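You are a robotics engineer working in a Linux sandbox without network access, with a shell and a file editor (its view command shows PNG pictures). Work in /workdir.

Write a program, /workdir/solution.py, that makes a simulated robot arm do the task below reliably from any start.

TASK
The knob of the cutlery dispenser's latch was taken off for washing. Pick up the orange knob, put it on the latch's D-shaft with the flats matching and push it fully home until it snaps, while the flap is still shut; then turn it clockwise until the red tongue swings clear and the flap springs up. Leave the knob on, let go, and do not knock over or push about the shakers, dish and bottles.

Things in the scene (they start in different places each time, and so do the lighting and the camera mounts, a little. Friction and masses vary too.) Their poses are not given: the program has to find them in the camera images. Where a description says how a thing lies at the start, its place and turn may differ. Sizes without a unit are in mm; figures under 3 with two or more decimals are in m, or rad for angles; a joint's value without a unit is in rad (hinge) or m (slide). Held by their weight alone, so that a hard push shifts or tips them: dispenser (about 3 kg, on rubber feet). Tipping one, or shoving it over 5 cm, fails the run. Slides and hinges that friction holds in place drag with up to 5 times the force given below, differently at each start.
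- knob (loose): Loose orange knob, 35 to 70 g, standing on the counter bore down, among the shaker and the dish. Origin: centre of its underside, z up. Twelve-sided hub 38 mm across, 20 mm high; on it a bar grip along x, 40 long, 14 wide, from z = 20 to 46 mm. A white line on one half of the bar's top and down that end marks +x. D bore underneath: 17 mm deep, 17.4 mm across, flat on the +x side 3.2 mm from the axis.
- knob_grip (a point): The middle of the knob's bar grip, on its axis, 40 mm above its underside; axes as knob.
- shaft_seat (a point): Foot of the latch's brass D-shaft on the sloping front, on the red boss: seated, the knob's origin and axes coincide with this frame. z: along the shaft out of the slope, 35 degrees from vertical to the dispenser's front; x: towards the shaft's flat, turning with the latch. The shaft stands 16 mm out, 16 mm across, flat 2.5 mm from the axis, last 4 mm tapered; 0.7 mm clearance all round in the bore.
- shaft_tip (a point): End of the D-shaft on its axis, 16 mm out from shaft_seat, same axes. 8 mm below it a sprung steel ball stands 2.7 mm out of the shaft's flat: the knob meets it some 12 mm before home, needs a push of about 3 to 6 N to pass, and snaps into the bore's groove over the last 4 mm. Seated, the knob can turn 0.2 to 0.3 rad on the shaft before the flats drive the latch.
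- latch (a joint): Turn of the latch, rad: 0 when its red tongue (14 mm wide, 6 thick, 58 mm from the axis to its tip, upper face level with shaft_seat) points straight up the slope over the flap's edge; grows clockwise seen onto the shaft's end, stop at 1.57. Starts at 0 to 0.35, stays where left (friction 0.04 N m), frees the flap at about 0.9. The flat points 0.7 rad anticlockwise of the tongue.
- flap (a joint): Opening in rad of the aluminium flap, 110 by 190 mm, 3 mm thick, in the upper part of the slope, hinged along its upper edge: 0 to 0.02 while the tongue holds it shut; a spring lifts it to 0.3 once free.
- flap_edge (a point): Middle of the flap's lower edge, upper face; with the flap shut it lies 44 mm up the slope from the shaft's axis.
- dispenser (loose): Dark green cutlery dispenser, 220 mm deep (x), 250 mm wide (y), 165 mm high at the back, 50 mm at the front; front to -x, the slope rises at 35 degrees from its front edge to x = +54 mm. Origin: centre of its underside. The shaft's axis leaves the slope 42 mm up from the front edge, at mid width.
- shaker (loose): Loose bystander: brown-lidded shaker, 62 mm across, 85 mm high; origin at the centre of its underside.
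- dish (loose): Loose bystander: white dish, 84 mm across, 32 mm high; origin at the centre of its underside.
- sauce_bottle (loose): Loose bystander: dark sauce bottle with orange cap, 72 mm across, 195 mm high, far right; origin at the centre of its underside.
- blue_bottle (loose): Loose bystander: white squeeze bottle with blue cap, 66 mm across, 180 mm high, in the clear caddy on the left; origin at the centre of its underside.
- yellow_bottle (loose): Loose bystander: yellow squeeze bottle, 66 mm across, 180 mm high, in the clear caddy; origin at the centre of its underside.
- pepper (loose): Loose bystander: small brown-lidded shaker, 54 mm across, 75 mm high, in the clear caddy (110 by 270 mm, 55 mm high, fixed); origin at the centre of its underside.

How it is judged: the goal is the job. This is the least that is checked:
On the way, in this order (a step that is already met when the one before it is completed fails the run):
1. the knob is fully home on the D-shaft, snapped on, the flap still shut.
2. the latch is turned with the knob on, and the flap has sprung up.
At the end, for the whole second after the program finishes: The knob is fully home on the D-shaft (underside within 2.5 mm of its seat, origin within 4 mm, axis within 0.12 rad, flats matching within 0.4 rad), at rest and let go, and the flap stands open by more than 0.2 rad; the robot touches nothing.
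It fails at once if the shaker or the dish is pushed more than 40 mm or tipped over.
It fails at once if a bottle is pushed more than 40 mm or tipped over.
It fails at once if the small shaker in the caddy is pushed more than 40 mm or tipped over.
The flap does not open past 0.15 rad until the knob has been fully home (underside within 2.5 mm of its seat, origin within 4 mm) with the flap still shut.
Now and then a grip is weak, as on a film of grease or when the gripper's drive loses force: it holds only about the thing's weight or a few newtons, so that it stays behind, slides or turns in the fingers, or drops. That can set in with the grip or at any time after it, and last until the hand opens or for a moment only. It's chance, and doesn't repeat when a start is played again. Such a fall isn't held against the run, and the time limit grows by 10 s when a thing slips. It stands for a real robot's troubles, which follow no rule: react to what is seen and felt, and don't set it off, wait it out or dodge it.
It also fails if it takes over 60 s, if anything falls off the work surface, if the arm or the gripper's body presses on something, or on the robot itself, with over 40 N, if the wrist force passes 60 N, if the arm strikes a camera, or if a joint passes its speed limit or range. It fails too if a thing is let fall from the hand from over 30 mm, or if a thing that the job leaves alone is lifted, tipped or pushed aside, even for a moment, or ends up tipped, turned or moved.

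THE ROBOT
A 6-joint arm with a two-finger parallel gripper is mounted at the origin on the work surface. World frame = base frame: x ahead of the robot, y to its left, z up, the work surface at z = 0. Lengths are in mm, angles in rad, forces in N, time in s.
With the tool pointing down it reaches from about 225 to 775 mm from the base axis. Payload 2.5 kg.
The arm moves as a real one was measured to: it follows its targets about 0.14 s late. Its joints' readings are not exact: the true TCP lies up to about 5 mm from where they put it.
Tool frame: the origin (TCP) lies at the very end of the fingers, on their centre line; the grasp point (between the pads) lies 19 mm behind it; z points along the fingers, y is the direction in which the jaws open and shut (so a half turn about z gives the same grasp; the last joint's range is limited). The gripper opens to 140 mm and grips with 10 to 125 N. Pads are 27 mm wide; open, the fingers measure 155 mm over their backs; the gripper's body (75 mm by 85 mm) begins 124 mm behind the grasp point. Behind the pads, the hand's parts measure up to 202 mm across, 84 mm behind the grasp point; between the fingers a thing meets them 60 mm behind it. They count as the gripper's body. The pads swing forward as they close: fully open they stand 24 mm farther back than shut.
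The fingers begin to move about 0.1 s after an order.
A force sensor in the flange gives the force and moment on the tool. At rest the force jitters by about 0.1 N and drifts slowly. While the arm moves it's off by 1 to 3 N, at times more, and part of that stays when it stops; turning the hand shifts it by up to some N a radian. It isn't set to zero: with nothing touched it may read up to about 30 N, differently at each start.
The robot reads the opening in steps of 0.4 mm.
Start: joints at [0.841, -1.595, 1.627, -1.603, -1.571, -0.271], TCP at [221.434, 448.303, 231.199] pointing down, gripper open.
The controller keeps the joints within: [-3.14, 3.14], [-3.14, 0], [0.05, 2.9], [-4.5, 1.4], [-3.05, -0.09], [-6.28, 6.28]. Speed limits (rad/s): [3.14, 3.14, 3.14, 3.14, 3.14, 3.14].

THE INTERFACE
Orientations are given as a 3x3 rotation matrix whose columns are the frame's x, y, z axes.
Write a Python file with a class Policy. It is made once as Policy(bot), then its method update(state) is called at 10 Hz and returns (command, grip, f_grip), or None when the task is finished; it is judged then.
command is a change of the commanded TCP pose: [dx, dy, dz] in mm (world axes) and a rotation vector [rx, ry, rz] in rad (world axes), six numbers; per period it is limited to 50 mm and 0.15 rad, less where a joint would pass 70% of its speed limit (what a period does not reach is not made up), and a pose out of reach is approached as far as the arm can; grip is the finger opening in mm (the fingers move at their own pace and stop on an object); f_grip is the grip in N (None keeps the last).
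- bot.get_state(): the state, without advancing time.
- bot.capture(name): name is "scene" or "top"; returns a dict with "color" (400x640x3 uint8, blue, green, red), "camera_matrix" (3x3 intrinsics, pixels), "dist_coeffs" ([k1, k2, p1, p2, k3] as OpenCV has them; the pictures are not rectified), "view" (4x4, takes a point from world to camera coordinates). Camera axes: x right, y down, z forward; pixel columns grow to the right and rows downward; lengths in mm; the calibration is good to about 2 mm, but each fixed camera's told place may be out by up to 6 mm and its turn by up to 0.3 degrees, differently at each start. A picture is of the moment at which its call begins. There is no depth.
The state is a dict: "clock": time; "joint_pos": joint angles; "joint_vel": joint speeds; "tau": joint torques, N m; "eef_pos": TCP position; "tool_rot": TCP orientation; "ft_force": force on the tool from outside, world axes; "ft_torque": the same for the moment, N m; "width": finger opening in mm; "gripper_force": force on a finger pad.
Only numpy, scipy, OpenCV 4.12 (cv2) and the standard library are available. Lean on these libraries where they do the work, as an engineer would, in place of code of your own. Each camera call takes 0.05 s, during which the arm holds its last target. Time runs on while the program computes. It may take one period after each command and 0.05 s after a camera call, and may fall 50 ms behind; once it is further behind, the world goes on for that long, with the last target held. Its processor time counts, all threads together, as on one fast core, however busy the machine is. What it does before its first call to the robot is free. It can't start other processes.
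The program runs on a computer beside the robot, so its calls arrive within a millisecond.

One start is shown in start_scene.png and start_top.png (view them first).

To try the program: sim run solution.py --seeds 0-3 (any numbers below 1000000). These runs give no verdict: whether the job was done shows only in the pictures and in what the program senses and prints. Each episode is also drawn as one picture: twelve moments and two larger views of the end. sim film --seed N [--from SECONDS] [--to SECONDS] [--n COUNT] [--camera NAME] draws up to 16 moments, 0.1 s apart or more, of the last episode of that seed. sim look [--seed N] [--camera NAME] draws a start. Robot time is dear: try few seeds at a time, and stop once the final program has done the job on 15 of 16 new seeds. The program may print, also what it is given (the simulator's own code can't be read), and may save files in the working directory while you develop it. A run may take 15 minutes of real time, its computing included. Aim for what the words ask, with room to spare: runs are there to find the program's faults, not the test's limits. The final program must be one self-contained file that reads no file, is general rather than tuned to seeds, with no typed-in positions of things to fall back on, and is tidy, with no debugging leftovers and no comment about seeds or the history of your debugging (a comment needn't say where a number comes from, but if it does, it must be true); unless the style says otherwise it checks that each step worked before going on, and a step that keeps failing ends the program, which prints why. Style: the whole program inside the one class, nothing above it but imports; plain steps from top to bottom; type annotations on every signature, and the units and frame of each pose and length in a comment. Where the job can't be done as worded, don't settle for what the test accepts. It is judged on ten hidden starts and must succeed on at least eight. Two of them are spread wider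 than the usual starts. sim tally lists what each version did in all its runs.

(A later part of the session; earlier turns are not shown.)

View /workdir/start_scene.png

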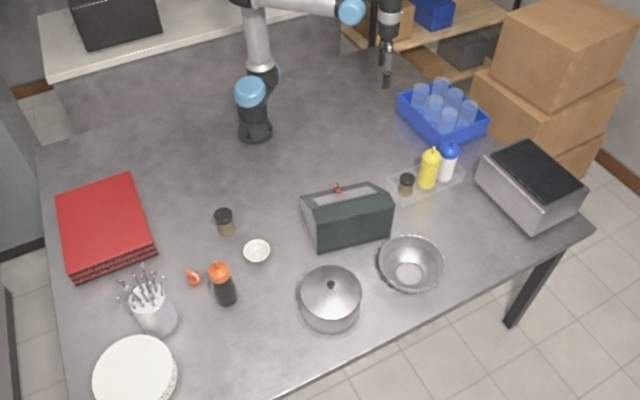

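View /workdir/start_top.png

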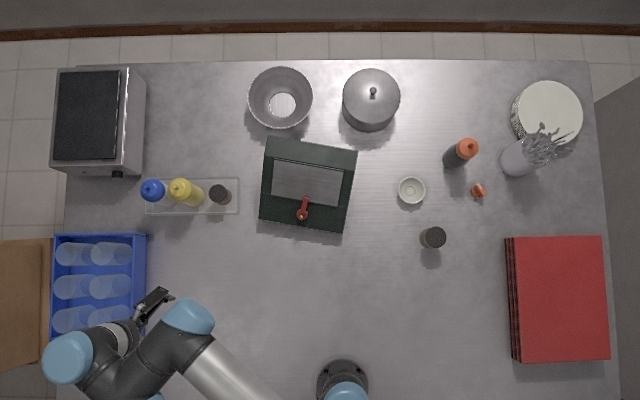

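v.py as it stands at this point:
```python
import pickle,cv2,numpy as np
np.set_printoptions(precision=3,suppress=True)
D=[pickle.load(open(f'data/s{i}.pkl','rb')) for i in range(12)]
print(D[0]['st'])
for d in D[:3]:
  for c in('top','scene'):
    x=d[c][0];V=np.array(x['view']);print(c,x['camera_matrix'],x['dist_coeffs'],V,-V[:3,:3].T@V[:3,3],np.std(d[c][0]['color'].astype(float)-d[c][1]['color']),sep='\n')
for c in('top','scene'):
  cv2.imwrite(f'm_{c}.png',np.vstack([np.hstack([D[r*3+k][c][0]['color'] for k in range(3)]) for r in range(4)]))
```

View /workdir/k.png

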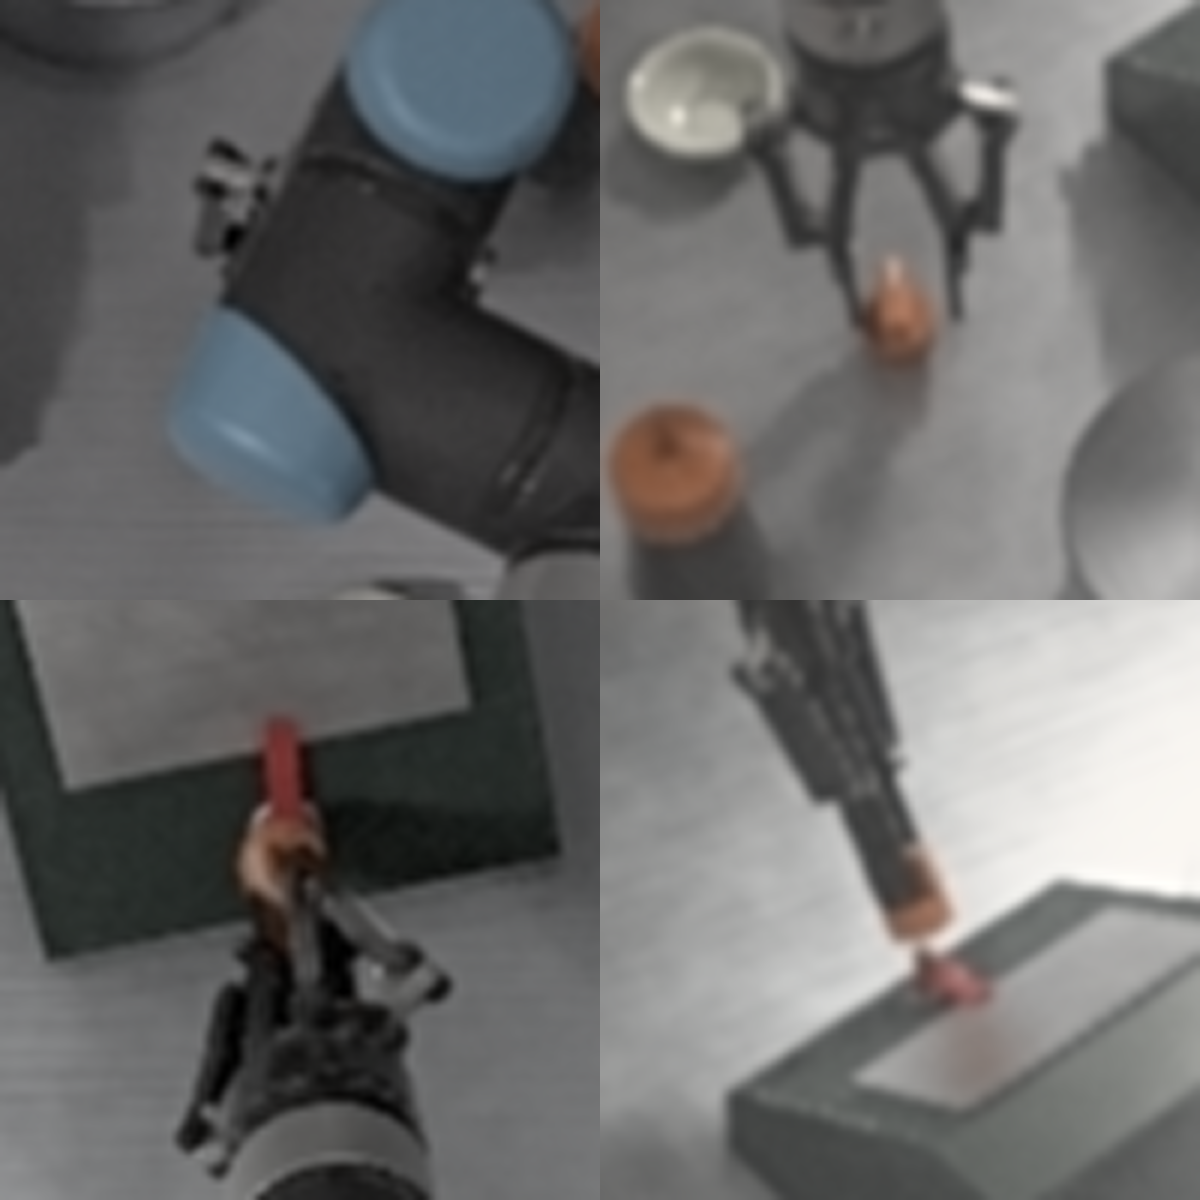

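```bash
cd /workdir; cat > solution.py <<'E'
from collections.abc import Callable, Generator, Iterator
from itertools import product
from typing import Any

import cv2
import numpy as np
from numpy.typing import ArrayLike
from scipy import ndimage
from scipy.optimize import least_squares
from scipy.spatial.transform import Rotation


class Policy:
    """Puts the knob on the latch's D-shaft and turns it until the flap springs up.

    The top camera gives poses to about 10 mm; the shaft is then found by touching it with
    the knob. Steps are generators that yield once a period and raise RuntimeError on failure.

    Lengths are in mm, angles in rad, forces in N, moments in N m. A pose is a 4x4 matrix,
    in the world frame unless its comment names another. Frames besides world, tool and knob:
      slope: origin where the shaft's axis leaves the slope, x up the slope, z along the shaft;
      seat:  origin at the foot of the shaft, x towards its flat, z along it.
    """

    SLOPE = np.radians(35)  # rad, rise of the dispenser's front
    SEAT_HEIGHT = 13.0  # mm, slope z of the seat
    FLAP_HEIGHT = 6.0  # mm, slope z of the shut flap's upper face
    HUB_RADIUS = 19.0  # mm, from the knob's axis to a side of its hub
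    SHAFT_RADIUS = 8.0  # mm, from the shaft's axis to its round side
    LEVER = 310.0  # mm along tool z, from the force sensor to the hub of the held knob
    CLEAR_HEIGHT = 235.0  # mm, world z at which the TCP passes over everything
    MARGIN = 14.0  # mm, wanted gap between the hand and other things
    TRIES = 4

    def __init__(self, bot: Any) -> None:
        self.bot = bot
        self.knob_mesh = self.build_knob_mesh()
        self.state = bot.get_state()
        self.start = self.tcp()  # TCP pose that leaves the top camera's view free
        self.target = self.tcp()  # commanded TCP pose
        self.opening = 44.0  # mm, commanded between the pads
        self.squeeze = 60.0  # N
        self.held_width = 0.0  # mm between the pads while the knob is carried, else 0
        self.grasp = np.eye(4)  # TCP pose in the knob frame
        self.slope = np.eye(4)  # pose of the slope frame, as seen
        self.seat = np.eye(4)  # pose of the seat frame, as seen and then as felt
        self.height_felt = False
        self.latch = 0.0  # rad, the latch's turn before the knob goes on
        self.bystanders: list[tuple] = []  # cylinders (x, y, radius, height), mm, world
        self.steps = self.run()

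    def update(self, state: dict) -> tuple[np.ndarray, float, float] | None:
        self.state = state
        before = self.target
        try:
            next(self.steps)
        except StopIteration:
            return None
        except RuntimeError as error:
            print(f"Giving up: {error}")
            return None
        return self.difference(before, self.target), self.opening, self.squeeze

    # ---------------------------------------------------------------- the job

    def run(self) -> Iterator[None]:
        for attempt in range(1, self.TRIES + 1):
            try:
                knob = self.survey()  # knob pose
                grasp, gap = self.plan_grasp(knob, final=True)
                if gap < self.MARGIN:
                    yield from self.move_knob_into_the_open(knob)
                    knob = self.survey()
                    grasp, gap = self.plan_grasp(knob, final=True)
                yield from self.pick(knob, grasp, final=True)
                yield from self.carry_to_slope()
                yield from self.feel_slope()
                yield from self.feel_shaft()
                yield from self.push_home()
                break
            except RuntimeError as error:
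                print(f"Try {attempt} failed at {self.state['clock']:.1f} s: {error}")
                yield from self.recover()
        else:
            raise RuntimeError("the knob could not be put on the shaft")
        yield from self.turn_latch()
        yield from self.let_go()
        print("Done: the knob is on the shaft and the flap is open.")

    def survey(self) -> np.ndarray:
        """Finds dispenser, latch and bystanders; returns the knob's pose."""
        view = self.look("top")
        slope = self.find_slope(view)
        if np.linalg.norm(slope[:3, 3] - self.slope[:3, 3]) > 2:
            self.slope = slope
            self.seat = slope @ self.pose((0, 0, self.SEAT_HEIGHT))
            self.height_felt = False
        self.latch = self.find_latch(view)
        self.seat[:3, :3] = (self.slope @ self.pose(turn=(0, 0, 0.7 - self.latch)))[:3, :3]
        self.bystanders = self.find_bystanders(view)
        return self.find_knob(view)

    def plan_grasp(self, knob: np.ndarray, final: bool) -> tuple[np.ndarray, float]:
        """Returns a TCP pose in the knob frame and its gap to other things, mm.

        The final grasp is straight down on the bar's sides; just to shift the knob,
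        the hand may also lean or take the bar by its ends.
        """
        turns = (0, np.pi) if final else np.arange(4) * np.pi / 2
        leans = (0,) if final else (0, -0.25, 0.25, -0.5, 0.5)
        options = []
        for turn, lean, height in product(turns, leans, (29, 37)):  # height: mm, knob z
            grasp = self.pose((0, 0, height), (0, 0, turn)) @ self.pose(turn=(0, np.pi + lean, 0))
            tcp = knob @ grasp
            gap = min(self.gap(tcp @ self.pose((0, 0, -back)), self.span(grasp) + 30)
                      for back in (0, 30, 60))
            there = self.difference(self.target, tcp)[5]  # rad about world z
            onward = self.difference(tcp, self.seat @ grasp)[5] if final else 0.0
            wound_up = abs(self.state["joint_pos"][5] - there - onward) > 4.2
            cost = max(abs(there), 2) + max(abs(onward), 1.3) + 10 * wound_up
            cost += 4 * abs(lean) + height / 8 - min(gap, self.MARGIN + 4)
            options.append((cost, len(options), grasp, gap))
        return min(options)[2:]

    def move_knob_into_the_open(self, knob: np.ndarray) -> Iterator[None]:
        grasp, gap = self.plan_grasp(knob, final=False)
        if gap < 2:
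            raise RuntimeError("no room for the hand around the knob")
        yield from self.pick(knob, grasp, final=False)
        yield from self.set_down()
        yield from self.park()

    def pick(self, knob: np.ndarray, grasp: np.ndarray, final: bool) -> Iterator[None]:
        """Grips and lifts the knob at pose `knob`; `grasp` is the TCP pose in its frame."""
        span = self.span(grasp)
        tcp = knob @ grasp
        self.grasp = grasp.copy()
        self.opening = span + 30
        above = tcp @ self.pose((0, 0, (self.CLEAR_HEIGHT - tcp[2, 3]) / tcp[2, 2]))
        yield from self.move(above)
        yield from self.move(tcp @ self.pose((0, 0, -24)))
        yield from self.settle()
        rest = self.state
        for _ in self.move(tcp, speed=5):
            yield
            if self.load(rest)[2] < -12:
                raise RuntimeError("the fingers landed on something")

        # Closing gently, not quite shut, squares the knob up between the pads.
        for self.opening in np.linspace(span + 24, span + 3, 4):
            yield
        if final:
            # With the fingertips just over the hub the knob can hardly tilt or back away.
            contact = yield from self.press(tcp[:3, 2], grasp[2, 3] - 11)
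            self.target = contact @ self.pose((0, 0, -0.6))
            self.grasp[2, 3] = 20.6
            yield
        self.opening = 0.0
        yield from self.wait(4)
        if abs(self.state["width"] - span) > 5:
            raise RuntimeError(f"the fingers closed to {self.state['width']:.0f} mm")
        self.held_width = self.state["width"]
        yield from self.move(self.target @ self.pose((0, 0, -25)))

    def carry_to_slope(self) -> Iterator[None]:
        """Brings the knob, flats matching, over the bare slope left of the shaft."""
        beside = self.slope[:3, :3] @ (-5, 48, 5)  # mm, world, from the seat
        yield from self.travel(self.pose(beside) @ self.seat @ self.grasp)
        yield from self.settle()

    def feel_slope(self) -> Iterator[None]:
        """Corrects the seat along the shaft by touching the slope with the knob's underside."""
        yield from self.move(self.target @ self.pose((0, 0, 14 if self.height_felt else 8)))
        contact = yield from self.press(-self.seat[:3, 2], 22)
        error = self.knob_on_seat(contact)[2] + self.SEAT_HEIGHT  # mm, seat z
        self.seat = self.seat @ self.pose((0, 0, error))
        self.height_felt = True
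        yield from self.move(contact @ self.pose((0, 0, -self.SEAT_HEIGHT - 5)))

    def feel_shaft(self) -> Iterator[None]:
        """Corrects the seat across the shaft by touching its round side three times."""
        sides = self.circle(12)  # normals of the hub's sides, knob xy
        touches = []  # the knob's axis at each contact, mm, seat xy

        def misfit(axis: np.ndarray) -> np.ndarray:
            offsets = axis - np.array(touches)
            out = (offsets @ sides.T).max(axis=1)
            along = np.sqrt(np.maximum((offsets**2).sum(axis=1) - out**2, 0))
            past_corner = np.maximum(along - self.HUB_RADIUS * np.tan(np.pi / 12), 0)
            distance = np.hypot(out - self.HUB_RADIUS, past_corner)
            return np.r_[distance - self.SHAFT_RADIUS, 0.01 * axis]

        axis = np.zeros(2)  # the shaft's axis, mm, seat xy
        for side, start in ((sides[3], 42), (sides[6], 42), (sides[9], 32)):  # start: mm from it
            if touches:
                last = (touches[-1] - axis) / np.linalg.norm(touches[-1] - axis)
                yield from self.move(self.tcp_for((*(axis + 38 * (last + side)), 5)))
            yield from self.move(self.tcp_for((*(axis + start * side), 5)))
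            contact = yield from self.nudge(-self.seat[:3, :2] @ side, start - 10)
            touches.append(self.knob_on_seat(contact)[:2])
            fit = least_squares(misfit, axis)
            axis = fit.x
        if np.abs(fit.fun).max() > 1.0:
            raise RuntimeError("the touches on the shaft disagree")
        self.seat = self.seat @ self.pose((*axis, 0))
        yield from self.move(self.target @ self.pose((0, 0, -20)))

    def push_home(self) -> Iterator[None]:
        """Pushes the knob down the shaft, giving way sideways, until it bears on the seat."""
        yield from self.move(self.tcp_for((0, 0, 22)))
        yield from self.move(self.tcp_for((0, 0, 17.5)))
        yield from self.wait(3)
        self.free = self.state
        lowest, stalled = np.inf, 0
        while stalled < 25:
            load = self.load(self.free)
            push = -load[2]
            height = self.knob_on_seat(self.tcp())[2]  # mm, seat z
            if height < 1.0 and push > 11:
                self.target = self.target @ self.pose((0, 0, -0.5))
                self.held_width = 0.0
                yield
                return
            if height < -5:
                raise RuntimeError("the knob missed the shaft or slid in the fingers")
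            lowest, stalled = (height, 0) if height < lowest - 0.3 else (lowest, stalled + 1)
            advance = np.clip(0.045 * (17 - push), -0.5, 0.7 if height > 2.5 else 0.35)
            wiggle = 0.06 * np.cos(0.4 * (stalled - 5)) if stalled > 4 else 0.0
            self.target = self.target @ self.pose((*(0.06 * load[:2]), advance), (0, 0, wiggle))
            yield from self.wait(1)
        raise RuntimeError(f"the knob stuck {height:.1f} mm short of its seat")

    def turn_latch(self) -> Iterator[None]:
        """Turns clockwise until the flap is seen open, gripping afresh if the latch lags."""
        slack, goal = 0.25, 1.22  # rad: the knob's play on the shaft, the latch's wanted turn
        pivot = np.zeros(3)  # the shaft's axis, mm, tool frame; learnt from the side load
        latch = self.latch
        for _ in range(self.TRIES):
            angle = max(goal - latch, 0) + slack
            count = int(np.ceil(angle / 0.07))
            for step in [angle / count] * count + [-0.07] * 3:
                load = self.load(self.free)
                if np.linalg.norm(load) > 30:
                    break
                pivot += np.sign(step) * 0.2 * np.array([-load[1], 0, 0])
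                give = np.clip((0.07, 0.07, 0.02) * (load + (0, 0, 5)), -1, 1)  # mm, tool
                turn = self.pose(pivot + give, (0, 0, step)) @ self.pose(-pivot)
                self.target = self.target @ turn
                yield
            yield from self.wait(2)
            view = self.look("top")
            latch = self.find_latch(view)
            if self.find_flap(view) > 0.2:
                return
            print(f"The flap is still shut with the latch at {latch:.2f} rad; gripping afresh.")
            self.target = self.target @ self.pose((0, 0, -0.5))
            self.opening = 34.0
            yield from self.wait(4)
            self.opening = 0.0
            yield from self.wait(5)
        yield from self.withdraw()
        raise RuntimeError("turning the knob does not free the flap")

    def let_go(self) -> Iterator[None]:
        yield from self.withdraw()
        view = self.look("top")
        middle = self.apply(self.slope, (0, 0, self.SEAT_HEIGHT + 25))  # of the knob, mm, world
        blobs = self.find_blobs(view, (5, 36), (400, 4500), middle[2])
        if not any(np.linalg.norm(centre - middle) < 25 for centre, _ in blobs):
            raise RuntimeError("the knob is not seen on the shaft")
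        if self.find_flap(view) < 0.2:
            raise RuntimeError("the flap did not stay open")

    # ---------------------------------------------------------------- starting over

    def recover(self) -> Iterator[None]:
        """Backs off, sets the knob down if it is still in the hand, and clears the view."""
        width, self.held_width = self.held_width, 0.0
        if not width:
            self.opening = self.state["width"] + 20
            yield from self.wait(3)
        yield from self.move(self.target @ self.pose((0, 0, -35)))
        if width and self.state["width"] > 6:
            yield from self.set_down()
        yield from self.park()

    def set_down(self) -> Iterator[None]:
        """Stands the knob on free counter in front of the dispenser."""
        knob = self.target @ np.linalg.inv(self.grasp)
        heading = np.arctan2(knob[1, 0] - knob[0, 1], knob[0, 0] + knob[1, 1])
        options = []
        for across in (-100, -50, -150, 0, 50):  # mm, slope y
            x, y, _ = self.apply(self.slope, (-190, across, 0))
            tcp = self.pose((x, y, 9), (0, 0, heading)) @ self.grasp
            options.append((-min(self.gap(tcp, 70), 40), len(options), tcp))
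        try:
            yield from self.travel(min(options)[2])
            contact = yield from self.press(np.array([0, 0, -1.0]), 18)
            self.target = contact
        except RuntimeError as error:
            print(f"While setting the knob down: {error}")
        yield from self.withdraw()

    def withdraw(self) -> Iterator[None]:
        self.held_width = 0.0
        self.opening = self.state["width"] + 22
        yield from self.wait(3)
        yield from self.move(self.target @ self.pose((0, 0, -90)))
        yield from self.wait(1)

    def park(self) -> Iterator[None]:
        yield from self.move(self.pose((0, 0, self.CLEAR_HEIGHT - self.target[2, 3])) @ self.target)
        unwind = np.clip(self.state["joint_pos"][5], -1.5, 1.5)
        heading = np.arctan2(self.target[1, 1], self.target[0, 1]) - np.pi / 2 + unwind
        down = self.pose(turn=(0, np.pi, 0))
        yield from self.move(self.pose(self.start[:3, 3], (0, 0, heading)) @ down)
        yield from self.settle()

    # ---------------------------------------------------------------- moving and feeling

    def wait(self, periods: int) -> Iterator[None]:
        """Lets time pass, watching that a carried knob is still between the pads."""
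        for _ in range(periods):
            yield
            if self.state["width"] < self.held_width - 6:
                self.held_width = 0.0
                raise RuntimeError("the knob slipped out of the fingers")

    def settle(self) -> Iterator[None]:
        """Comes to rest in free space and makes up what the speed limits cut off a move."""
        yield from self.wait(3)
        if np.linalg.norm(self.difference(self.tcp(), self.target) / ([1.5] * 3 + [0.01] * 3)) > 1:
            yield from self.wait(2)
            goal, self.target = self.target, self.tcp()
            self.rebased = True
            yield from self.move(goal)
            yield from self.wait(3)

    def move(self, goal: np.ndarray, speed: float = 45.0) -> Iterator[None]:
        """Moves straight to the TCP pose `goal`, at up to `speed` mm a period."""
        begin = self.target
        change = self.difference(begin, goal)
        periods = max(np.linalg.norm(change[:3]) / speed, np.linalg.norm(change[3:]) / 0.135)
        rates = np.array([0.25])  # share of full speed in each period
        while rates.sum() < periods:
            ramp = np.arange(1, len(rates) + 2) / 4
            rates = np.minimum(1, np.minimum(ramp, ramp[::-1]))
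        for share in np.cumsum(rates) / rates.sum():
            self.target = self.changed(begin, share * change)
            yield from self.wait(1)

    def travel(self, goal: np.ndarray) -> Iterator[None]:
        """Carries the knob to the TCP pose `goal`, rising as far as things in the way need."""
        near = goal @ self.pose((0, 0, -35))
        for height in np.arange(60, self.CLEAR_HEIGHT + 40, 25):  # mm, world z of the TCP
            first, second = (self.pose((0, 0, max(height - end[2, 3], 0))) @ end
                             for end in (self.target, near))
            change = self.difference(first, second)
            if all(self.gap(self.changed(first, share * change), self.state["width"], True) > 25
                   for share in np.linspace(0, 1, 25)):
                break
        for waypoint in (first, second, goal):
            yield from self.move(waypoint)

    def press(self, direction: np.ndarray, reach: float) -> Generator[None, None, np.ndarray]:
        """Creeps up to `reach` mm along a world direction; returns the TCP pose at contact."""
        yield from self.wait(2)
        forces = [-self.state["ft_force"] @ direction]
        for _ in range(int(reach / 0.7) + 2):
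            self.target = self.pose(0.7 * direction) @ self.target
            yield from self.wait(1)
            forces.append(-self.state["ft_force"] @ direction)
            force = forces[-1] - np.median(forces[-9:-1])
            if force > 4:
                return self.pose(-direction * force / 30) @ self.tcp()  # the hand gives 30 N/mm
        raise RuntimeError("no surface was felt where one was expected")

    def nudge(self, direction: np.ndarray, reach: float) -> Generator[None, None, np.ndarray]:
        """Like press, but across the tool's axis and far lighter; backs off afterwards."""
        yield from self.wait(3)
        rest = self.state
        dragged = 0
        for _ in range(int(reach)):
            self.target = self.pose(direction) @ self.target
            yield from self.wait(1)
            force = -self.load(rest) @ (self.target[:3, :3].T @ direction)
            if force > 1.2:
                contact = self.pose(-direction * force / 8) @ self.tcp()  # the hand gives 8 N/mm
                self.target = self.pose(-5 * direction) @ self.target
                yield from self.wait(1)
                return contact
            dragged = dragged + 1 if force > 0.4 else 0
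            if dragged > 4:
                raise RuntimeError("the knob slides in the fingers")
        raise RuntimeError("the shaft was not felt")

    def load(self, rest: dict) -> np.ndarray:
        """Force on the knob since the state `rest`, N, tool frame.

        The sideways parts come from the moment, which is much steadier than the force.
        """
        to_tool = np.transpose(self.state["tool_rot"])
        force = to_tool @ (self.state["ft_force"] - rest["ft_force"])
        moment = to_tool @ (self.state["ft_torque"] - rest["ft_torque"]) * 1000 / self.LEVER
        return np.array([moment[1], -moment[0], force[2]])

    def gap(self, tcp: np.ndarray, opening: float, carrying: bool = False) -> float:
        """Least gap, mm, from the hand at pose `tcp` to the dispenser and the bystanders.

        Heights are known better than places, so a gap above a thing counts threefold
        for the bare hand.
        """
        half = opening / 2
        # Sections of the hand: (half size along x, half size along y, z), mm, tool frame.
        sections = [(14, half + 8 - z / 12, z) for z in range(0, -61, -15)]
        sections += [(18, half + 33, -65), (18, half + 36, -80), (20, half / 2 + 54, -100)]
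        sections += [(20, half / 3 + 64, z) for z in (-120, -140, -160)]
        sections += [(38, 43, z) for z in (-143, -170, -200)]
        sections += [(24, 24, 25)] * carrying
        grid = list(product((-1, 0, 1), (-1, -0.5, 0, 0.5, 1), (1,)))
        points = self.apply(tcp, np.array(sections)[:, None] * grid).reshape(-1, 3)
        weight = 1 if carrying else 3
        x, y, _ = self.apply(np.linalg.inv(self.slope @ self.pose(turn=(0, self.SLOPE, 0))), points).T
        roof = np.clip(self.slope[2, 3] + x * np.tan(self.SLOPE), 50, 165) + 10  # mm, world z
        gaps = [np.max([-35 - x, x - 186, abs(y) - 125, points[:, 2] - roof], axis=0)]
        for *centre, radius, height in self.bystanders:
            aside = np.linalg.norm(points[:, :2] - centre, axis=1) - radius
            gaps.append(np.maximum(aside, weight * (points[:, 2] - height)))
        return float(np.min(gaps))

    # ---------------------------------------------------------------- seeing

    def look(self, camera: str) -> dict:
        """A capture, averaged over two pictures and white-balanced on the grey counter."""
        view = dict(self.bot.capture(camera))
        color = (view["color"].astype(np.float32) + self.bot.capture(camera)["color"]) / 2
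        grey = np.median(color[100:300:4, 160:480:4], axis=(0, 1))
        view["color"] = color * (grey.mean() / grey)
        view["log"] = np.log(cv2.GaussianBlur(color.mean(axis=2), (0, 0), 0.7) + 20)
        view["view"] = np.asarray(view["view"])
        return view

    def find_blobs(self, view: dict, hues: tuple, areas: tuple, height: float) -> list[tuple]:
        """Red to orange patches near the robot, by hue (degrees) and area (mm^2), largest first.

        Gives the centre and all points of each, mm, world, taken to lie at z = `height`.
        """
        hue, saturation, value = cv2.split(cv2.cvtColor(view["color"], cv2.COLOR_BGR2HSV))
        hue = (hue + 180) % 360 - 180
        mask = (saturation > 0.24) & (saturation * value > 22) & (hue > -20) & (hue < 36)
        _, labels, stats, _ = cv2.connectedComponentsWithStats(mask.astype(np.uint8))
        sizes = stats[:, cv2.CC_STAT_AREA]
        blobs = []
        for label in np.argsort(-sizes):
            if not 25 < sizes[label] < 2000:
                continue
            rows, columns = np.nonzero(labels == label)
            points = self.unproject(view, np.c_[columns, rows], self.pose((0, 0, height)))
            centre = points.mean(axis=0)
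            pixel = self.apply(view["view"], centre)[2] / view["camera_matrix"][0, 0]  # mm
            if (hues[0] < np.median(hue[rows, columns]) <= hues[1]
                    and areas[0] < len(points) * pixel**2 <= areas[1]
                    and centre[0] > 100 and np.hypot(*centre[:2]) < 1000 and abs(centre[1]) < 700):
                blobs.append((centre, points))
        return blobs

    def find_slope(self, view: dict) -> np.ndarray:
        """Pose of the slope frame, from the dispenser's edges around the red latch."""
        level = 50 + 42 * np.sin(self.SLOPE)  # mm, world z of the slope frame
        blobs = self.find_blobs(view, (-20, 11), (400, 3500), level + 10)
        if not blobs:
            raise RuntimeError("the red latch is not in sight")
        centre, points = blobs[0]
        tongue = np.linalg.svd(points - centre, full_matrices=False)[2][0]
        tongue *= np.sign(tongue @ centre)
        boss = centre + tongue * (((points - centre) @ tongue).min() + 21)  # mm, world

        # Ends of the dispenser's outline and of the flap's sides, mm, slope frame.
        back_x, back_z = 158 + 56 * np.cos(self.SLOPE), -56 * np.sin(self.SLOPE)
        ends = [((x, -125, z), (x, 125, z)) for x, z in ((-42, 0), (back_x, back_z))]
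        ends += [((-42, y, 0), (158, y, 0)) for y in (-125, 125)]
        ends += [((44, y, self.FLAP_HEIGHT), (154, y, self.FLAP_HEIGHT)) for y in (-95, 95)]
        edges = np.array([np.linspace(*pair, 16)[1:-1] for pair in ends])

        def frame(place: np.ndarray) -> np.ndarray:  # place: x, y (mm) and heading, world
            return self.pose((*place[:2], level), (0, 0, place[2])) @ self.pose(turn=(0, -self.SLOPE, 0))

        def misfit(place: np.ndarray, found: np.ndarray, normals: np.ndarray) -> np.ndarray:
            pixels = self.project(view, self.apply(frame(place), edges))
            return ((pixels - found) * normals).sum(axis=2).ravel()

        fits = []
        for heading in np.arctan2(tongue[1], tongue[0]) + np.arange(-0.15, 0.6, 0.1):
            place = np.r_[boss[:2], heading]
            for reach in (4, 2.5, 1.25):  # pixels
                shifts = np.arange(-reach, reach + 0.1, 0.25)
                pixels, normals, steps = self.edge_steps(view, self.apply(frame(place), edges), shifts)
                found = pixels + normals * shifts[abs(steps).argmax(axis=2), None]
                place = least_squares(misfit, place, args=(found, normals), loss="cauchy",
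                                      f_scale=reach / 4, x_scale=(1, 1, 0.01), max_nfev=6).x
            fits.append((np.minimum(abs(steps[..., len(shifts) // 2]), 0.2).mean(), *place))
        contrast, *place = max(fits)
        if contrast < 0.09:
            raise RuntimeError("the dispenser's outline was not found")
        return frame(np.array(place))

    def find_latch(self, view: dict) -> float:
        """The latch's turn, rad, from a drawing of boss and tongue fitted to the red in view."""
        plane = self.slope @ self.pose((0, 0, self.SEAT_HEIGHT))
        x, y = np.mgrid[-30:70:2.0, -70:36:2.0]  # mm, slope frame
        blue, green, red = cv2.split(view["color"])
        pixels = self.project(view, self.apply(plane, np.dstack([x, y, 0 * x])))
        redness = self.sample(np.maximum(red - green - abs(green - blue), 0), pixels)
        off_shaft = np.hypot(x + 4, y) > 9

        def misfit(guess: ArrayLike) -> np.ndarray:
            angle, shift, boss_red, tongue_red = guess  # shift: mm, slope x
            along = (x - shift) * np.cos(angle) - y * np.sin(angle)
            across = (x - shift) * np.sin(angle) + y * np.cos(angle)
            radius = np.hypot(along, across)
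            outside = np.minimum(radius - 15, np.maximum(abs(across) - 7, abs(along - 29) - 29))
            drawn = np.interp(radius, (12, 22), (boss_red, tongue_red)) / (1 + np.exp(outside / 2))
            return (drawn - redness)[off_shaft]

        guesses = [(angle, 0, 50, 50) for angle in np.arange(0, 1.6, 0.15)]
        best = guesses[np.argmin([np.sum(misfit(guess) ** 2) for guess in guesses])]
        bounds = ((-0.3, -3, 0, 0), (1.8, 3, 255, 255))
        return float(least_squares(misfit, best, bounds=bounds, x_scale=(0.03, 1, 10, 10)).x[0])

    def find_flap(self, view: dict) -> float:
        """The flap's opening, rad: the one at which its three free edges show best."""
        # Ends of the edges, mm, from the middle of the hinge, in the shut flap's slope axes.
        ends = [((-110, 30 * side, 0), (-110, 92 * side, 0)) for side in (-1, 1)]
        ends += [((-108, 95 * side, 0), (-70, 95 * side, 0)) for side in (-1, 1)]
        edges = np.array([np.linspace(*pair, 12) for pair in ends])
        scores = []
        for angle in np.arange(0, 0.37, 0.02):
            flap = self.slope @ self.pose((154, 0, self.FLAP_HEIGHT), (0, angle, 0))
            steps = self.edge_steps(view, self.apply(flap, edges), np.zeros(1))[2]
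            scores.append((abs(steps.mean(axis=1)).sum(), angle))
        return float(max(scores)[1])

    def find_bystanders(self, view: dict) -> list[tuple]:
        """Cylinders (x, y, radius, height), mm, world, around sauce bottle, shaker and dish."""
        found = []
        for centre, _ in self.find_blobs(view, (11, 36), (2100, 6000), 165):
            found += [(*centre[:2], 36, 175), (*centre[:2], 15, 195)]
        x, y = np.mgrid[200:850:3.0, -600:300:3.0]  # mm, world
        u, v = np.mgrid[-48:49:3.0, -48:49:3.0]  # mm, world axes, from a rim's centre
        for radius, height in ((31, 85), (42, 32)):
            plan = self.sample(view["log"], self.project(view, np.dstack([x, y, 0 * x + height])))
            rise_x, rise_y = np.gradient(plan)
            edge = (rise_x + 1j * rise_y) ** 2 / (rise_x**2 + rise_y**2 + 0.02**2)
            ring = np.exp(-((np.hypot(u, v) - radius) / 2) ** 2)
            ring = ring / ring.sum() * np.exp(2j * np.arctan2(v, u))
            roundness = cv2.filter2D(edge.real, -1, ring.real) + cv2.filter2D(edge.imag, -1, ring.imag)
            peaks = (roundness == ndimage.maximum_filter(roundness, 21)) & (roundness > 0.4)
            for i, j in np.argwhere(peaks):
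                inside = np.median(plan[np.hypot(x - x[i, j], y - y[i, j]) < radius])
                if (inside < np.median(plan) - 0.25) == (height == 85):
                    found.append((x[i, j], y[i, j], radius, height))
        return found

    def find_knob(self, view: dict) -> np.ndarray:
        """The knob's pose, from drawings of it fitted to the picture."""
        blobs = self.find_blobs(view, (11, 36), (500, 2500), 25)
        if not blobs:
            raise RuntimeError("the knob is not in sight")
        centre = blobs[0][0]  # mm, world
        compare = self.knob_comparer(view, centre)

        def standing(place: np.ndarray) -> np.ndarray:  # place: x, y (mm) and heading, world
            return self.pose((*place[:2], 0), (0, 0, place[2]))

        def misfit(place: np.ndarray) -> np.ndarray:
            return compare(standing(place))

        guesses = np.array([(*centre[:2], heading) for heading in np.arange(24) * np.pi / 12])
        order = np.argsort([np.sum(misfit(guess) ** 2) for guess in guesses])
        _, *place = min(self.refine(misfit, guess, (0.8, 0.8, 0.06)) for guess in guesses[order[:4]])
        knob = standing(np.array(place))
        both = (knob, knob @ self.pose(turn=(0, 0, np.pi)))
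        return both[np.argmax([self.white_line(view, one) for one in both])]

    def white_line(self, view: dict, knob: np.ndarray) -> float:
        """How much a thin bright line stands out on the +x half of the bar at pose `knob`."""
        points = np.moveaxis(np.mgrid[4:18:2.0, -7.5:8:1.5, 46:47], 0, -1)[:, :, 0]  # mm, knob
        pixels = self.project(view, self.apply(knob, points))
        profile = self.sample(view["color"][..., 0], pixels).mean(axis=0)
        return float(np.max(profile[3:-3] - np.maximum(profile[:-6], profile[6:])))

    def build_knob_mesh(self) -> tuple[list, np.ndarray, np.ndarray]:
        """Faces (corners, mm, knob frame) of hub, bar and line, their normals and shade terms."""
        hub = self.circle(24)[1::2] * self.HUB_RADIUS / np.cos(np.pi / 12)
        bar = np.array([(20, -7), (20, 7), (-20, 7), (-20, -7)], float)
        faces = []
        for outline, levels in ((hub, (0, 20)), (bar, (20, 46))):
            low, high = (np.insert(outline, 2, z, axis=1) for z in levels)
            faces += [low[::-1], high]
            faces += [np.array([low[i - 1], low[i], high[i], high[i - 1]]) for i in range(len(low))]
        faces.insert(2, faces[1][:6])  # half of the hub's top, which the bar may shade
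        faces.append(np.array([(20, -2, 46), (20, 2, 46), (2, 2, 46), (2, -2, 46)], float))
        faces.append(np.array([(20, -2, 22), (20, 2, 22), (20, 2, 46), (20, -2, 46)], float))
        normals = np.array([np.cross(face[1] - face[0], face[2] - face[1]) for face in faces])
        normals /= np.linalg.norm(normals, axis=1, keepdims=True)
        index = np.arange(len(faces))
        # Terms: any face, the normal, the shaded half, the bar, the bar's top, the white line.
        shades = np.c_[index >= 0, normals, index == 2, index >= 15,
                       (index >= 15) & (normals[:, 2] > 0.5), index >= 21]
        return faces, normals, shades

    def knob_comparer(self, view: dict, centre: np.ndarray) -> Callable[[np.ndarray], np.ndarray]:
        """A function from a knob pose to its pixel errors around `centre` (mm, world)."""
        faces, normals, shades = self.knob_mesh
        corners, cuts = np.vstack(faces), np.cumsum([0] + [len(face) for face in faces])
        half, size, zoom = 14, 29, 5  # pixels
        middle = np.round(self.project(view, centre))
        patch = cv2.getRectSubPix(view["color"], (size, size), tuple(middle)).reshape(-1, 3)
        orange, brightness = patch @ (-1.0, 0, 1.0), patch @ (0.114, 0.587, 0.299)
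        bearing = np.arctan2(*np.mgrid[-half:half + 1, -half:half + 1]).reshape(-1, 1)
        ground = np.exp(8 * np.cos(bearing - np.arange(10) * np.pi / 5))
        ground /= ground.sum(axis=1, keepdims=True)

        def unexplained(terms: np.ndarray, seen: np.ndarray, damping: list) -> np.ndarray:
            return terms @ np.linalg.solve(terms.T @ terms + np.diag(damping), terms.T @ seen) - seen

        def compare(knob: np.ndarray) -> np.ndarray:
            pixels = self.project(view, self.apply(knob, corners)) - middle + half
            pixels = np.round(((pixels + 0.5) * zoom - 0.5) * 16).astype(np.int32)
            eye = np.linalg.inv(view["view"] @ knob)[:3, 3]  # mm, knob frame
            facing = ((eye - corners[cuts[:-1]]) * normals).sum(axis=1) > 0
            far_to_near = np.roll(np.arange(len(faces)), 0 if eye[2] > 20 else 8)
            layers = np.zeros((2, size * zoom, size * zoom, 4), np.float32)
            for i in far_to_near[facing[far_to_near]]:
                for layer, shade in zip(layers, shades[i].reshape(2, 4).tolist()):
                    cv2.fillConvexPoly(layer, pixels[cuts[i]:cuts[i + 1]], shade, shift=4)
            drawn = np.dstack([cv2.resize(layer, (size, size), interpolation=cv2.INTER_AREA)
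                               for layer in layers])
            # The camera blurs colour more than brightness.
            soft, sharp = (cv2.GaussianBlur(drawn, (0, 0), blur).reshape(-1, 8).astype(float)
                           for blur in (1.8, 0.5))
            color_error = unexplained(soft, orange, [1e-3] + [2] * 7)
            light_error = unexplained(np.c_[sharp, (1 - sharp[:, :1]) * ground],
                                      brightness - 60 * sharp[:, 7],
                                      [1e-3] + [0.3] * 6 + [3] + [1e-3] * 10)
            return np.r_[color_error, light_error / (1 + (light_error / 10) ** 2) ** 0.25]

        return compare

    def refine(self, misfit: Callable, guess: np.ndarray, steps: tuple) -> tuple:
        """Least squares on a drawn model, with slopes taken over `steps`; gives (cost, *values)."""

        def shifted(shift: np.ndarray) -> np.ndarray:
            return misfit(guess + 4 * shift * steps)

        def slopes(shift: np.ndarray) -> np.ndarray:
            return np.transpose([2 * (shifted(shift + step) - shifted(shift - step))
                                 for step in np.eye(len(steps)) / 4])

        fit = least_squares(shifted, np.zeros(len(steps)), slopes, max_nfev=6, ftol=1e-3)
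        return fit.cost, *(guess + 4 * fit.x * steps)

    def edge_steps(self, view: dict, edges: np.ndarray, shifts: np.ndarray) -> tuple:
        """Pixels, normals and brightness steps, at `shifts` pixels aside, of edges (mm, world)."""
        pixels = self.project(view, edges)
        along = pixels[:, -1:] - pixels[:, :1]
        normals = along[..., ::-1] * (1, -1) / np.linalg.norm(along, axis=2, keepdims=True)
        left, right = (self.sample(view["log"], pixels[:, :, None] + normals[:, :, None] * aside[:, None])
                       for aside in (shifts + 0.7, shifts - 0.7))
        return pixels, normals, left - right

    # ---------------------------------------------------------------- geometry

    def project(self, view: dict, points: np.ndarray) -> np.ndarray:
        """Pixels (column, row) of points given in mm, world."""
        rays = self.apply(view["view"], points).reshape(-1, 3)
        pixels, _ = cv2.projectPoints(rays, np.zeros(3), np.zeros(3),
                                      view["camera_matrix"], view["dist_coeffs"])
        return pixels.reshape(*points.shape[:-1], 2)

    def unproject(self, view: dict, pixels: np.ndarray, plane: np.ndarray) -> np.ndarray:
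        """Points, mm, world, where the pixels' rays meet the xy plane of the pose `plane`."""
        rays = cv2.undistortPoints(pixels.astype(float)[:, None],
                                   view["camera_matrix"], view["dist_coeffs"])[:, 0]
        camera = np.linalg.inv(view["view"] @ plane)  # pose in the plane's frame
        rays = np.insert(rays, 2, 1, axis=1) @ camera[:3, :3].T
        return self.apply(plane, camera[:3, 3] - rays * camera[2, 3] / rays[:, 2:])

    def tcp(self) -> np.ndarray:
        """The measured TCP pose."""
        tcp = self.pose(self.state["eef_pos"])
        tcp[:3, :3] = self.state["tool_rot"]
        return tcp

    def tcp_for(self, place: ArrayLike) -> np.ndarray:
        """The TCP pose that holds the knob, flats matching, at `place` (mm, seat frame)."""
        return self.seat @ self.pose(place) @ self.grasp

    def knob_on_seat(self, tcp: np.ndarray) -> np.ndarray:
        """The held knob's origin, mm, seat frame, with the TCP at pose `tcp`."""
        return (np.linalg.inv(self.seat) @ tcp @ np.linalg.inv(self.grasp))[:3, 3]

    def changed(self, pose: np.ndarray, change: np.ndarray) -> np.ndarray:
        """The pose after a shift (mm) and a turn about its own origin (rad), world axes."""
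        result = self.pose(turn=change[3:]) @ pose
        result[:3, 3] = pose[:3, 3] + change[:3]
        return result

    @staticmethod
    def difference(begin: np.ndarray, end: np.ndarray) -> np.ndarray:
        """Shift (mm) and rotation vector (rad) from one pose to another, world axes."""
        turn = Rotation.from_matrix(end[:3, :3] @ begin[:3, :3].T).as_rotvec()
        return np.r_[end[:3, 3] - begin[:3, 3], turn]

    @staticmethod
    def span(grasp: np.ndarray) -> float:
        """The knob's size between the pads, mm, for a TCP pose in the knob frame."""
        return 14.0 if abs(grasp[1, 1]) > 0.9 else 40.0

    @staticmethod
    def pose(place: ArrayLike = (0, 0, 0), turn: ArrayLike = (0, 0, 0)) -> np.ndarray:
        """A pose from a place (mm) and a rotation vector (rad), both in its parent frame."""
        pose = np.eye(4)
        pose[:3, :3] = cv2.Rodrigues(np.array(turn, float))[0]
        pose[:3, 3] = place
        return pose

    @staticmethod
    def apply(pose: np.ndarray, points: ArrayLike) -> np.ndarray:
        """Takes points (mm) from the frame of `pose` to its parent frame."""
        return np.asarray(points, float) @ pose[:3, :3].T + pose[:3, 3]

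    @staticmethod
    def circle(count: int) -> np.ndarray:
        """Evenly spread unit vectors in a plane, the first along x."""
        angles = np.arange(count) * 2 * np.pi / count
        return np.c_[np.cos(angles), np.sin(angles)]

    @staticmethod
    def sample(image: np.ndarray, pixels: np.ndarray) -> np.ndarray:
        return ndimage.map_coordinates(image, [pixels[..., 1], pixels[..., 0]], order=1, mode="nearest")
E
python3 - <<'E'
s=open('solution.py').read()
s=s.replace("""        before = self.target
        try:""","""        try:""").replace("""        return self.difference(before, self.target), self.opening, self.squeeze""","""        command = self.difference(self.sent, self.target)
        self.sent = self.target
        return command, self.opening, self.squeeze""").replace("""        self.target = self.tcp()  # commanded TCP pose
""","""        self.target = self.tcp()  # TCP pose wanted after this period
        self.sent = self.tcp()  # TCP pose that the commands so far add up to
        self.free = self.state  # a state with the held knob touching nothing
""").replace("""            goal, self.target = self.target, self.tcp()
            self.rebased = True
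""","""            goal = self.target
            self.target = self.sent = self.tcp()
""")
open('solution.py','w').write(s)
E
cat > t3.py <<'E'
import pickle,time,cv2,numpy as np,itertools,sys,glob
from solution import Policy
np.set_printoptions(precision=2,suppress=True,linewidth=200)
class Bot:
    def __init__(s,d):s.d=d;s.i=0
    def get_state(s):return s.d['st']
    def capture(s,n):s.i+=1;return s.d[n][s.i%len(s.d[n])]
if __name__=='__main__':
  O=[]
  for i in range(12):
    d=pickle.load(open(f'data/s{i}.pkl','rb'));p=Policy(Bot(d));t=time.process_time();K=p.survey();g,gap=p.plan_grasp(K,True);t=time.process_time()-t
    v=p.look('top');g2,gap2=p.plan_grasp(K,False)
    print(i,round(t,2),K[:2,3],round(np.arctan2(K[1,0],K[0,0])%6.283,2),'line',round(p.white_line(v,K)),round(p.white_line(v,K@p.pose(turn=(0,0,np.pi)))),'latch',round(p.latch,2),'flap',p.find_flap(v),'gap',round(gap),g[2,3],round(gap2),len(p.bystanders))
    im=cv2.resize(d['top'][0]['color'],None,fx=2,fy=2)
    for x,y,r,h in p.bystanders:
        for z in(0,h):cv2.polylines(im,[(p.project(v,np.insert(p.circle(30)*r+(x,y),2,z,axis=1))*2+.5).round().astype(np.int32)],True,(0,255,0) if z else (255,0,0))
    O.append(im[200:560,640:1080])
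  cv2.imwrite('k.png',np.vstack([np.hstack(O[r*4:r*4+4]) for r in range(3)]))
E
OMP_NUM_THREADS=1 python3 t3.py
```

View /workdir/k.png

```text
0 0.6 [ 624.34 -184.27] 2.74 line 42 2 latch 0.13 flap 0.0 gap 74 29.0 74 6
1 0.38 [ 384.58 -273.35] 2.82 line 30 6 latch 0.11 flap 0.0 gap 127 29.0 127 7
2 0.34 [ 545.31 -122.61] 0.76 line 22 6 latch 0.21 flap 0.0 gap -27 29.0 -25 7
3 0.36 [ 477.15 -175.9 ] 5.88 line 44 9 latch 0.02 flap 0.0 gap 25 29.0 25 8
4 0.36 [ 622.86 -345.15] 3.9 line 43 8 latch 0.08 flap 0.02 gap -14 29.0 19 7
5 0.32 [ 550.27 -398.03] 4.52 line 3 -15 latch 0.32 flap 0.0 gap 81 29.0 81 9
6 0.35 [ 650.52 -295.75] 6.15 line 25 5 latch 0.35 flap 0.02 gap 4 37.0 13 6
7 0.33 [ 606.16 -227.43] 5.24 line 39 2 latch 0.11 flap 0.0 gap 71 29.0 71 9
8 0.35 [ 539.94 -366.21] 0.04 line 41 2 latch 0.32 flap 0.0 gap 38 29.0 38 9
9 0.35 [481.63 -97.08] 3.11 line 28 2 latch 0.24 flap 0.0 gap 50 29.0 50 8
10 0.41 [ 611.09 -341.27] 3.05 line 33 4 latch 0.17 flap 0.0 gap 15 29.0 26 8
11 0.39 [ 528.12 -148.75] 4.84 line 25 3 latch 0.07 flap 0.0 gap 51 29.0 51 6
```

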